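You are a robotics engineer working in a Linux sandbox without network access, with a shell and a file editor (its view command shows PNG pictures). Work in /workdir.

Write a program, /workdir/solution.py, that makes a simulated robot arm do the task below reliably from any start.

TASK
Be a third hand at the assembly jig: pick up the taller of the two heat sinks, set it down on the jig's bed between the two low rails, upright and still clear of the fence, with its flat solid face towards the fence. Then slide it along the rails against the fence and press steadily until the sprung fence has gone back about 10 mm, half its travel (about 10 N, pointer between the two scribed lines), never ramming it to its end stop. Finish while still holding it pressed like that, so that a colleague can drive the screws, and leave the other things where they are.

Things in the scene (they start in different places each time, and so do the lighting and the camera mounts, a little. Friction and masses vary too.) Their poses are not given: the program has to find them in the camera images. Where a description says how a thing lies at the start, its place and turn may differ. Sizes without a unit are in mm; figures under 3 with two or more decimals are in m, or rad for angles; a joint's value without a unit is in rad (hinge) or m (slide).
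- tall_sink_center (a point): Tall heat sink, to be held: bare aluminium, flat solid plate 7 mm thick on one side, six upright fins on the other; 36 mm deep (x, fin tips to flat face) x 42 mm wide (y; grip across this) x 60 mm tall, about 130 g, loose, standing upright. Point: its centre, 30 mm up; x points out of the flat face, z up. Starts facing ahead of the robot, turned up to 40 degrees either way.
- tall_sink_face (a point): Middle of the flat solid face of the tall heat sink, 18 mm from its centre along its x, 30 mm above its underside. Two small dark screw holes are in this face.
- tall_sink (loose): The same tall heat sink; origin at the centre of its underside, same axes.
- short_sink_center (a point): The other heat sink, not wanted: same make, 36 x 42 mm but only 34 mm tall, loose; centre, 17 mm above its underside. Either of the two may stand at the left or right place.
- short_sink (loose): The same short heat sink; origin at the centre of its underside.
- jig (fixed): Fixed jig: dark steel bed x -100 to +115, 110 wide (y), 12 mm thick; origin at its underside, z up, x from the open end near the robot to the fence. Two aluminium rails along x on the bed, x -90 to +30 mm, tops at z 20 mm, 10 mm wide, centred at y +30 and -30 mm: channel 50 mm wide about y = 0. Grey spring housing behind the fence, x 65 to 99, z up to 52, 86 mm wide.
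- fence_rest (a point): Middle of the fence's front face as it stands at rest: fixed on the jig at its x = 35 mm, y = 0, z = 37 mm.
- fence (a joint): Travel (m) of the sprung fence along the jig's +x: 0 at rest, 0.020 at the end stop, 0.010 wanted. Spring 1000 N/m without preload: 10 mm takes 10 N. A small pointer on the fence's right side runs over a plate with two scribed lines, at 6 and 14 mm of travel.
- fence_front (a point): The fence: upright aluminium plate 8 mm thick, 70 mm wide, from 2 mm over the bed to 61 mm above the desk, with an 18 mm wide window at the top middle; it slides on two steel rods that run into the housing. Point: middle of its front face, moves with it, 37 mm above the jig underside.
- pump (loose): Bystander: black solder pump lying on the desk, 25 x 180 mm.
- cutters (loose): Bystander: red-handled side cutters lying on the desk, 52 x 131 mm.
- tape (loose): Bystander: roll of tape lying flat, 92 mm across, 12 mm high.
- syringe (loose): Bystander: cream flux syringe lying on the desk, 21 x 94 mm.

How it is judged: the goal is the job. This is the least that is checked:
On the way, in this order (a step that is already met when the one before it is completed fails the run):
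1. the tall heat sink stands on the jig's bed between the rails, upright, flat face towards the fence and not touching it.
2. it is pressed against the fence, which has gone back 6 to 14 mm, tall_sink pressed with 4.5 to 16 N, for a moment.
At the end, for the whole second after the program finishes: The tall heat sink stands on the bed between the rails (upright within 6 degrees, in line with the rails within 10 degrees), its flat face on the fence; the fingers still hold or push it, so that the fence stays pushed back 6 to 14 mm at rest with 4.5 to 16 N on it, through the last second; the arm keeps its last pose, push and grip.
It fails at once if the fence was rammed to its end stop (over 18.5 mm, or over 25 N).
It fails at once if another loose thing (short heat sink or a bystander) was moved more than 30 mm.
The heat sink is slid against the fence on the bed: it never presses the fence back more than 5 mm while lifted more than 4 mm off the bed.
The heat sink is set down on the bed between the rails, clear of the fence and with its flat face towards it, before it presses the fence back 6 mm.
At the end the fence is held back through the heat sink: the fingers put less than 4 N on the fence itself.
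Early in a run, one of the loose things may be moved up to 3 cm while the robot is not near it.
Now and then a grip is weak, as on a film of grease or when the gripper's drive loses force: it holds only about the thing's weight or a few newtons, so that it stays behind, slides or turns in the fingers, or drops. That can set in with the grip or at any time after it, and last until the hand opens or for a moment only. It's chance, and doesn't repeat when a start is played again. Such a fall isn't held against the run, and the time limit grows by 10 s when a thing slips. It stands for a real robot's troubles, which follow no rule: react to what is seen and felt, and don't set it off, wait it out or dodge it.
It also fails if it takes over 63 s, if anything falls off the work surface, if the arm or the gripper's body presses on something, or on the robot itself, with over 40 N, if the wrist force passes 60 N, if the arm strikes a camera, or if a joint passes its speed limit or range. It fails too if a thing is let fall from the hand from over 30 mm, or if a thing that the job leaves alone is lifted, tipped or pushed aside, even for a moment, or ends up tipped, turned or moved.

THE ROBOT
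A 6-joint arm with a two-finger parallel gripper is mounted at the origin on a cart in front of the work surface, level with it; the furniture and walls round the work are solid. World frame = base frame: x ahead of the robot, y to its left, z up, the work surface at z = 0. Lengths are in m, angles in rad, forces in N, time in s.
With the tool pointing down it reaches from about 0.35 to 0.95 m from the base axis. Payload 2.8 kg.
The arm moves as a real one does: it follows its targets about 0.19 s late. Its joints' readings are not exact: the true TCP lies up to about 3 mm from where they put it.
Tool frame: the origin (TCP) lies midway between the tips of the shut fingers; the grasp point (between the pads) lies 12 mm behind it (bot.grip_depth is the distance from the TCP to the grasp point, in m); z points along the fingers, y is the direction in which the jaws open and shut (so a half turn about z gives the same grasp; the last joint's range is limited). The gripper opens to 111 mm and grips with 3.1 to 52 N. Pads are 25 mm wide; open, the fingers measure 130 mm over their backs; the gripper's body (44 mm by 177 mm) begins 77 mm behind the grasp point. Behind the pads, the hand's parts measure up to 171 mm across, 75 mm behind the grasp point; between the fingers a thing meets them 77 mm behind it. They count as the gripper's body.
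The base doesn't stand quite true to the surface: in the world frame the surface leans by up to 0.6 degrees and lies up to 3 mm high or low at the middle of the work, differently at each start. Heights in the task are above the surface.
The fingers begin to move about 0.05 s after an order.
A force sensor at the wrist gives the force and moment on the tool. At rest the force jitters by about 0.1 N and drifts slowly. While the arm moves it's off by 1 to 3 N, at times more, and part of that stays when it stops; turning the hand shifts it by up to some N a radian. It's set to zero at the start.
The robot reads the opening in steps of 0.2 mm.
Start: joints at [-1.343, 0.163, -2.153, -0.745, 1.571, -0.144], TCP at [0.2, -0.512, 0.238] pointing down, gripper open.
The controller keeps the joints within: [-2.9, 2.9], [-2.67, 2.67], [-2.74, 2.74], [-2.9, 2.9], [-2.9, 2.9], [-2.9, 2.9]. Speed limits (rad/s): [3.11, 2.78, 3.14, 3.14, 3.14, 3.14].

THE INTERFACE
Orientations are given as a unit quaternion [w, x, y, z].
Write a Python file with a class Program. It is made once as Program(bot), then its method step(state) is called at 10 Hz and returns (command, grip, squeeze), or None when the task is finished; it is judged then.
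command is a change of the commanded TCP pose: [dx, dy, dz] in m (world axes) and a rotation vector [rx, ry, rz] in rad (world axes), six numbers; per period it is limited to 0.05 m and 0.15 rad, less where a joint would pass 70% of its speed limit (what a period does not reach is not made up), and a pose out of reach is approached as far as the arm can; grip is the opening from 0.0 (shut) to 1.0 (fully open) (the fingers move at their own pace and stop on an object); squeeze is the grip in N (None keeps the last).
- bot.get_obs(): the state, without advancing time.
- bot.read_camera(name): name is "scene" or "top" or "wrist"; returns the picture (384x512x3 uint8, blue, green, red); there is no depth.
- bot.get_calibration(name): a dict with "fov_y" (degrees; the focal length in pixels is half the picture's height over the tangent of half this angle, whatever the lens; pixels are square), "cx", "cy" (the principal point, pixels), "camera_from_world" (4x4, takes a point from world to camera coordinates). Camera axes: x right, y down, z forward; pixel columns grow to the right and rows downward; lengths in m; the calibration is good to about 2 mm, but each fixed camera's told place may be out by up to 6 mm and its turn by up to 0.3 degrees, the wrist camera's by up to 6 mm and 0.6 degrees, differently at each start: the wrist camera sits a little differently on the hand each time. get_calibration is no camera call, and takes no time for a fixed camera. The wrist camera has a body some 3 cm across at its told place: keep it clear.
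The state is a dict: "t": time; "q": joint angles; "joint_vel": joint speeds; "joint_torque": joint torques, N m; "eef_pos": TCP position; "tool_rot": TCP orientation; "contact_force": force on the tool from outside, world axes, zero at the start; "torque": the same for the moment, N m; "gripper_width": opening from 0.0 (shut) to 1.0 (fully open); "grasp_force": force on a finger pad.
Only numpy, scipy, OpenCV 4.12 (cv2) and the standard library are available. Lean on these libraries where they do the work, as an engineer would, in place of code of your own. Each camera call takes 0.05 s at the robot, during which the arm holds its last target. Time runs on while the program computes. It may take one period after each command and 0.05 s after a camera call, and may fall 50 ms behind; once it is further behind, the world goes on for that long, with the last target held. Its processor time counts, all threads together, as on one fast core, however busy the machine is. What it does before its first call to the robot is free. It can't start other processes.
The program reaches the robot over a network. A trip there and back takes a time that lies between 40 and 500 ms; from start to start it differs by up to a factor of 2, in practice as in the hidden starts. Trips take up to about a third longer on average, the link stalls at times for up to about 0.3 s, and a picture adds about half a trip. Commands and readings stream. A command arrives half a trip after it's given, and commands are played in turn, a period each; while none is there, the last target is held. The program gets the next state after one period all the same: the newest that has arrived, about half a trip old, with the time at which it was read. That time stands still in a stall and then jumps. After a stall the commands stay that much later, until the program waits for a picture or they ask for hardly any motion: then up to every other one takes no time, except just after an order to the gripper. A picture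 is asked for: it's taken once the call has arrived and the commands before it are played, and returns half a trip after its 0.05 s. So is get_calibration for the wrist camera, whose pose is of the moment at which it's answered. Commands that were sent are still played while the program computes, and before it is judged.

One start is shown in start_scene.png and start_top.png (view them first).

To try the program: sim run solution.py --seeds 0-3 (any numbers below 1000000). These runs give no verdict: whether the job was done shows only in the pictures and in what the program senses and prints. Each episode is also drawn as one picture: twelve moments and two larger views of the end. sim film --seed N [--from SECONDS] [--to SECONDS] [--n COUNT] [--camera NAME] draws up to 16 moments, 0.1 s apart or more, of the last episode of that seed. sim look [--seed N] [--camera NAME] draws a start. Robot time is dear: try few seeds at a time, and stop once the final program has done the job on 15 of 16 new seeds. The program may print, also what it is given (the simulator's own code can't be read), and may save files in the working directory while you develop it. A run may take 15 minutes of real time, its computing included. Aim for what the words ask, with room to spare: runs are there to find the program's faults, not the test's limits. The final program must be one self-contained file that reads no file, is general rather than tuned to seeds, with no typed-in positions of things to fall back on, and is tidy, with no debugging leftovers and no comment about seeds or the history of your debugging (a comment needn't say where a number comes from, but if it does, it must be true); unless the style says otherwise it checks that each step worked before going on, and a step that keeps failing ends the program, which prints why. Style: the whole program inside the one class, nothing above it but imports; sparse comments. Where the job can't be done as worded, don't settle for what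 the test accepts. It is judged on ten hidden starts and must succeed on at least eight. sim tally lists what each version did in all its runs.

```bash
cd /workdir; ls -la; sim --help; nproc
```

View /workdir/start_scene.png

View /workdir/start_top.png

```text
total 604
drwxr-xr-x  3 agent agent   4096 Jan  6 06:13 .
drwxr-xr-x 23 root  root    4096 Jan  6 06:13 ..
drwxr-xr-x  2 agent agent   4096 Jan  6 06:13 pics
-rw-r--r--  1 agent agent 329900 Jan  1  1970 start_scene.png
-rw-r--r--  1 agent agent 273077 Jan  1  1970 start_top.png
usage: sim [-h] {run,look,film,tally} ...

positional arguments:
  {run,look,film,tally}

options:
  -h, --help            show this help message and exit
4
```

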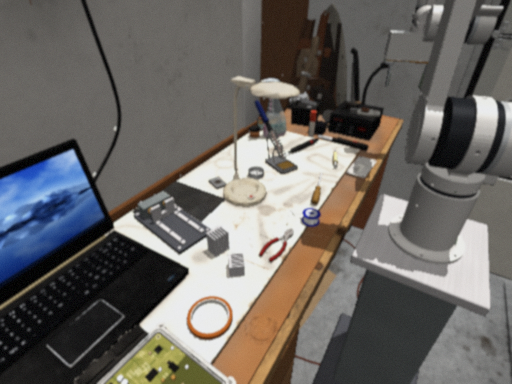

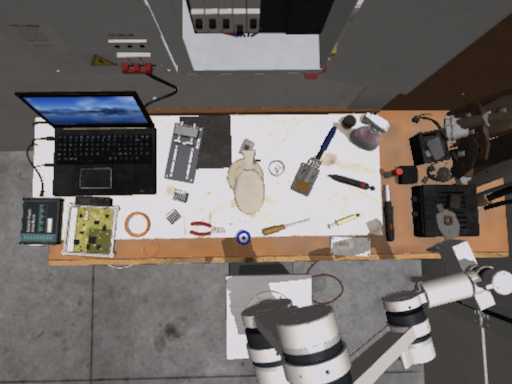

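```bash
cd /workdir; sim run -h; sim look -h; sim film -h; ls pics; python3 -V; python3 -c "import matplotlib"; for s in 1 2 3; do sim look --seed $s; done; sim look --seed 1 --camera wrist
```

```text
usage: sim run [-h] [--seeds SEEDS] [--film] program

positional arguments:
  program

options:
  -h, --help     show this help message and exit
  --seeds SEEDS
  --film
usage: sim look [-h] [--seed SEED] [--camera CAMERA]

options:
  -h, --help       show this help message and exit
  --seed SEED
  --camera CAMERA
usage: sim film [-h] [--seed SEED] [--from START] [--to STOP] [--n N]
                [--camera CAMERA]

options:
  -h, --help       show this help message and exit
  --seed SEED
  --from START
  --to STOP
  --n N
  --camera CAMERA
Python 3.13.15
picture: /workdir/pics/look_1.png
picture: /workdir/pics/look_2.png
picture: /workdir/pics/look_3.png
picture: /workdir/pics/look_4.png
Traceback (most recent call last):
  File "<string>", line 1, in <module>
    import matplotlib
ModuleNotFoundError: No module named 'matplotlib'
```

View /workdir/pics/look_1.png

View /workdir/pics/look_2.png

View /workdir/pics/look_4.png

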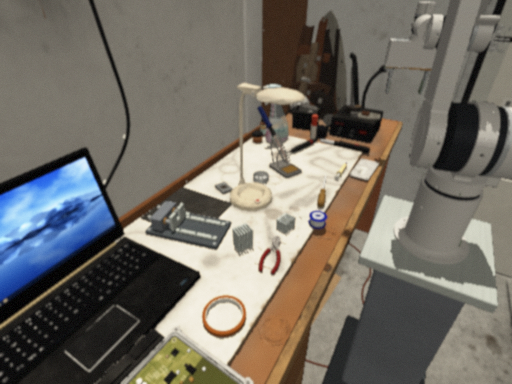

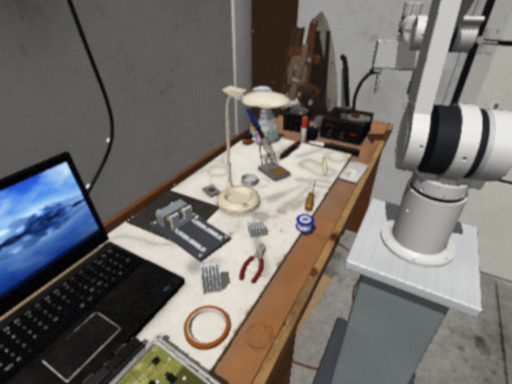

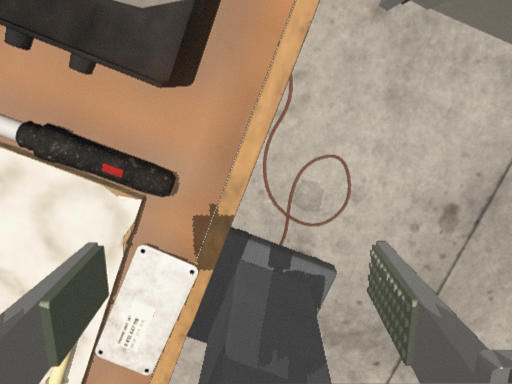

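```bash
cd /workdir; mkdir -p d; cat > probe0.py <<'E'
import numpy as np, cv2, pickle, time, os
class Program:
    def __init__(s, bot):
        s.bot=bot
        o=bot.get_obs(); D={'obs':o}
        for n in ('top','scene','wrist'):
            D[n]=(bot.read_camera(n),bot.get_calibration(n)); print(n,D[n][1], bot.get_obs()['t'])
        print(o,bot.grip_depth, [a for a in dir(bot) if a[0]!='_'])
        pickle.dump(D,open('/workdir/d/s_%d.pkl'%(time.time()*1000),'wb'))
    def step(s,st): return None
E
sim run probe0.py --seeds 0-7 | head -90; ls d
```

```text
seed 0: ran (2.13 s)
  peaks (forces smoothed over 0.04 s; joint_speed as a share of its limit): {'wrist_N': 0.02, 'joint_speed': 0.0}
  printed:
    top {'fov_y': 54.98682918578437, 'cx': 253.09425594970796, 'cy': 186.03936109835672, 'camera_from_world': array([[ 0.00267709, -0.99998885, -0.00388969,  0.07954892],
           [-0.99668989, -0.00235217, -0.0812633 ,  0.49558474],
           [ 0.08125324,  0.00409436, -0.99668508,  1.33201065],
           [ 0.        ,  0.        ,  0.        ,  1.        ]])} 0.1667
    scene {'fov_y': 63.23271784586595, 'cx': 255.54419094263858, 'cy': 187.05242801349624, 'camera_from_world': array([[-0.89027078, -0.45482529, -0.02349238,  0.43275097],
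           [-0.23200651,  0.49730684, -0.8359778 ,  0.12687257],
           [ 0.39190677, -0.73879622, -0.54826018,  0.85333734],
           [ 0.        ,  0.        ,  0.        ,  1.        ]])} 0.4167
    wrist {'fov_y': 49.76472583352718, 'cx': 259.3757762871915, 'cy': 194.1590581131168, 'camera_from_world': array([[-0.9319275 , -0.36264239,  0.00127624, -0.00440778],
           [-0.3490318 ,  0.89789475,  0.26825702,  0.49512985],
           [-0.0984273 ,  0.24955064, -0.96334653,  0.55415771],
           [ 0.        ,  0.        ,  0.        ,  1.        ]])} 0.775
    {'t': 0.0, 'q': array([-1.34342721,  0.16306352, -2.1537776 , -0.74448139,  1.57079829,
           -0.14447486]), 'joint_vel': array([ 1.72369923e-03, -9.13691663e-04, -3.14763564e-03, -5.81179849e-04,
           -2.57900544e-03, -7.43157372e-05]), 'joint_torque': array([-6.02909748e-02, -2.27104406e+01,  2.24521055e+01, -4.37142482e+00,
            2.70770405e-03,  1.61627559e-03]), 'eef_pos': array([ 0.19969377, -0.51200534,  0.23786795]), 'tool_rot': array([-5.30090467e-04,  8.25631022e-01, -5.64209893e-01, -5.74507697e-04]), 'contact_force': array([0., 0., 0.]), 'torque': array([-8.48443154e-05, -1.19378662e-03,  7.22133944e-04]), 'grasp_force': 0.0, 'gripper_width': 0.9998377793799567} 0.0115 ['PlanningError', 'get_calibration', 'get_obs', 'grip_depth', 'read_camera']
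seed 1: ran (2.61 s)
  peaks (forces smoothed over 0.04 s; joint_speed as a share of its limit): {'wrist_N': 0.02, 'joint_speed': 0.0}
  printed:
    top {'fov_y': 54.98682918578437, 'cx': 253.09425594970796, 'cy': 186.03936109835672, 'camera_from_world': array([[-0.01924127, -0.9997957 ,  0.00619189,  0.07210999],
           [-0.9986331 ,  0.01891714, -0.04872451,  0.46073085],
           [ 0.04859742, -0.00712095, -0.99879306,  1.34116095],
           [ 0.        ,  0.        ,  0.        ,  1.        ]])} 0.2583
    scene {'fov_y': 63.23271784586595, 'cx': 255.54419094263858, 'cy': 187.05242801349624, 'camera_from_world': array([[-0.86711136, -0.49810386,  0.00323115,  0.47739898],
           [-0.27735392,  0.47741598, -0.83375583,  0.13862036],
           [ 0.4137544 , -0.72385532, -0.55212388,  0.84892966],
           [ 0.        ,  0.        ,  0.        ,  1.        ]])} 0.5583
    wrist {'fov_y': 49.76472583352718, 'cx': 259.3757762871915, 'cy': 194.1590581131168, 'camera_from_world': array([[-0.93192983, -0.36263641,  0.00127943, -0.0044128 ],
           [-0.34902517,  0.89789713,  0.26825765,  0.49512773],
           [-0.09842879,  0.24955076, -0.96334635,  0.55416596],
           [ 0.        ,  0.        ,  0.        ,  1.        ]])} 1.2167
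    {'t': 0.0, 'q': array([-1.34339868,  0.1630971 , -2.1538245 , -0.74451615,  1.57080526,
           -0.14438269]), 'joint_vel': array([-0.00051532,  0.00058612, -0.00275162, -0.00021865,  0.00334941,
            0.00302566]), 'joint_torque': array([ 1.85217529e-01, -2.28182522e+01,  2.23904370e+01, -4.36697988e+00,
            1.53177396e-02,  3.80080245e-03]), 'eef_pos': array([ 0.19970635, -0.51198371,  0.23783496]), 'tool_rot': array([-5.48098055e-04,  8.25613053e-01, -5.64236156e-01, -5.89001874e-04]), 'contact_force': array([0., 0., 0.]), 'torque': array([0.01383667, 0.00922391, 0.00521381]), 'grasp_force': 0.0, 'gripper_width': 0.9998377793799567} 0.0115 ['PlanningError', 'get_calibration', 'get_obs', 'grip_depth', 'read_camera']
seed 2: ran (2.23 s)
  peaks (forces smoothed over 0.04 s; joint_speed as a share of its limit): {'wrist_N': 0.02, 'joint_speed': 0.0}
  printed:
    top {'fov_y': 54.98682918578437, 'cx': 253.09425594970796, 'cy': 186.03936109835672, 'camera_from_world': array([[-0.02936784, -0.99949481, -0.01215172,  0.08270339],
           [-0.99633159,  0.03024816, -0.0800525 ,  0.47704055],
           [ 0.08037962,  0.00975618, -0.99671658,  1.35421805],
           [ 0.        ,  0.        ,  0.        ,  1.        ]])} 0.2417
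    scene {'fov_y': 63.23271784586595, 'cx': 255.54419094263858, 'cy': 187.05242801349624, 'camera_from_world': array([[-0.87327858, -0.48721305, -0.00282187,  0.43845976],
           [-0.26893923,  0.48685883, -0.83104764,  0.13849871],
           [ 0.4062711 , -0.72497719, -0.55619409,  0.85084429],
           [ 0.        ,  0.        ,  0.        ,  1.        ]])} 0.5
    wrist {'fov_y': 49.76472583352718, 'cx': 259.3757762871915, 'cy': 194.1590581131168, 'camera_from_world': array([[-0.93192697, -0.36264375,  0.00127562, -0.00440701],
           [-0.34903324,  0.89789408,  0.26825737,  0.49511805],
           [-0.09842723,  0.24955104, -0.96334644,  0.5541695 ],
           [ 0.        ,  0.        ,  0.        ,  1.        ]])} 0.8667
    {'t': 0.0, 'q': array([-1.34334392,  0.16309626, -2.15380394, -0.74448408,  1.57077143,
           -0.14435473]), 'joint_vel': array([-0.00102665, -0.00148039,  0.00170164,  0.00025619,  0.0017752 ,
           -0.00267362]), 'joint_torque': array([-1.16127530e-01, -2.26966196e+01,  2.24652229e+01, -4.37226616e+00,
            1.31244069e-03, -2.87870064e-03]), 'eef_pos': array([ 0.19972725, -0.51197675,  0.23783818]), 'tool_rot': array([-5.39244835e-04,  8.25620618e-01, -5.64225079e-01, -6.04408430e-04]), 'contact_force': array([0., 0., 0.]), 'torque': array([-0.00021241,  0.00201017,  0.00151585]), 'grasp_force': 0.0, 'gripper_width': 0.9998377793799567} 0.0115 ['PlanningError', 'get_calibration', 'get_obs', 'grip_depth', 'read_camera']
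seed 3: ran (2.23 s)
  peaks (forces smoothed over 0.04 s; joint_speed as a share of its limit): {'wrist_N': 0.02, 'joint_speed': 0.0}
  printed:
    top {'fov_y': 54.98682918578437, 'cx': 253.09425594970796, 'cy': 186.03936109835672, 'camera_from_world': array([[-0.01245509, -0.99990235, -0.0063368 ,  0.073643  ],
           [-0.9971418 ,  0.0128925 , -0.07444477,  0.47382353],
           [ 0.07451919,  0.00539147, -0.997205  ,  1.34935691],
           [ 0.        ,  0.        ,  0.        ,  1.        ]])} 0.1833
    scene {'fov_y': 63.23271784586595, 'cx': 255.54419094263858, 'cy': 187.05242801349624, 'camera_from_world': array([[-0.86649958, -0.49909635,  0.00901736,  0.45121344],
           [-0.2788803 ,  0.46903403, -0.83799335,  0.14868265],
           [ 0.41400997, -0.72863565, -0.54560593,  0.85315176],
           [ 0.        ,  0.        ,  0.        ,  1.        ]])} 0.475
    wrist {'fov_y': 49.76472583352718, 'cx': 259.3757762871915, 'cy': 194.1590581131168, 'camera_from_world': array([[-0.931926  , -0.36264627,  0.00127342, -0.00440588],
           [-0.34903629,  0.89789315,  0.2682565 ,  0.49512594],
           [-0.09842562,  0.24955074, -0.96334668,  0.55416208],
           [ 0.        ,  0.        ,  0.        ,  1.        ]])} 0.8667
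    {'t': 0.0, 'q': array([-1.3433747 ,  0.16309241, -2.1538363 , -0.74448888,  1.57085828,
           -0.1444012 ]), 'joint_vel': array([-0.00159579,  0.00164813,  0.00023963,  0.00122883, -0.00072562,
           -0.00185628]), 'joint_torque': array([-2.35244641e-01, -2.28478992e+01,  2.23730307e+01, -4.36255931e+00,
           -2.95189293e-03, -5.09639268e-04]), 'eef_pos': array([ 0.19972798, -0.51196485,  0.23782592]), 'tool_rot': array([-5.79244103e-04,  8.25625017e-01, -5.64218624e-01, -5.83703103e-04]), 'contact_force': array([0., 0., 0.]), 'torque': array([-0.01089284,  0.00170612,  0.00830389]), 'grasp_force': 0.0, 'gripper_width': 0.9998377793799567} 0.0115 ['PlanningError', 'get_calibration', 'get_obs', 'grip_depth', 'read_camera']
seed 4: ran (2.63 s)
  peaks (forces smoothed over 0.04 s; joint_speed as a share of its limit): {'wrist_N': 0.02, 'joint_speed': 0.0}
  printed:
    top {'fov_y': 54.98682918578437, 'cx': 253.09425594970796, 'cy': 186.03936109835672, 'camera_from_world': array([[-0.03284752, -0.99942935,  0.00787526,  0.07501045],
           [-0.9964413 ,  0.03213529, -0.07792336,  0.49752354],
           [ 0.07762582, -0.01040682, -0.99692825,  1.32692603],
           [ 0.        ,  0.        ,  0.        ,  1.        ]])} 0.2833
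    scene {'fov_y': 63.23271784586595, 'cx': 255.54419094263858, 'cy': 187.05242801349624, 'camera_from_world': array([[-0.87389596, -0.48593457,  0.01316978,  0.45934516],
           [-0.28061856,  0.48216686, -0.82992068,  0.1481741 ],
           [ 0.39693712, -0.72896002, -0.55772593,  0.87645351],
           [ 0.        ,  0.        ,  0.        ,  1.        ]])} 0.6583
    wrist {'fov_y': 49.76472583352718, 'cx': 259.3757762871915, 'cy': 194.1590581131168, 'camera_from_world': array([[-0.93192941, -0.36263748,  0.00127856, -0.00441549],
           [-0.34902644,  0.89789669,  0.26825747,  0.49513097],
           [-0.09842823,  0.24955077, -0.9633464 ,  0.55416751],
s_1799216143696.pkl
s_1799216144951.pkl
s_1799216145315.pkl
s_1799216147399.pkl
s_1799216164486.pkl
s_1799216164823.pkl
s_1799216164980.pkl
s_1799216167614.pkl
```

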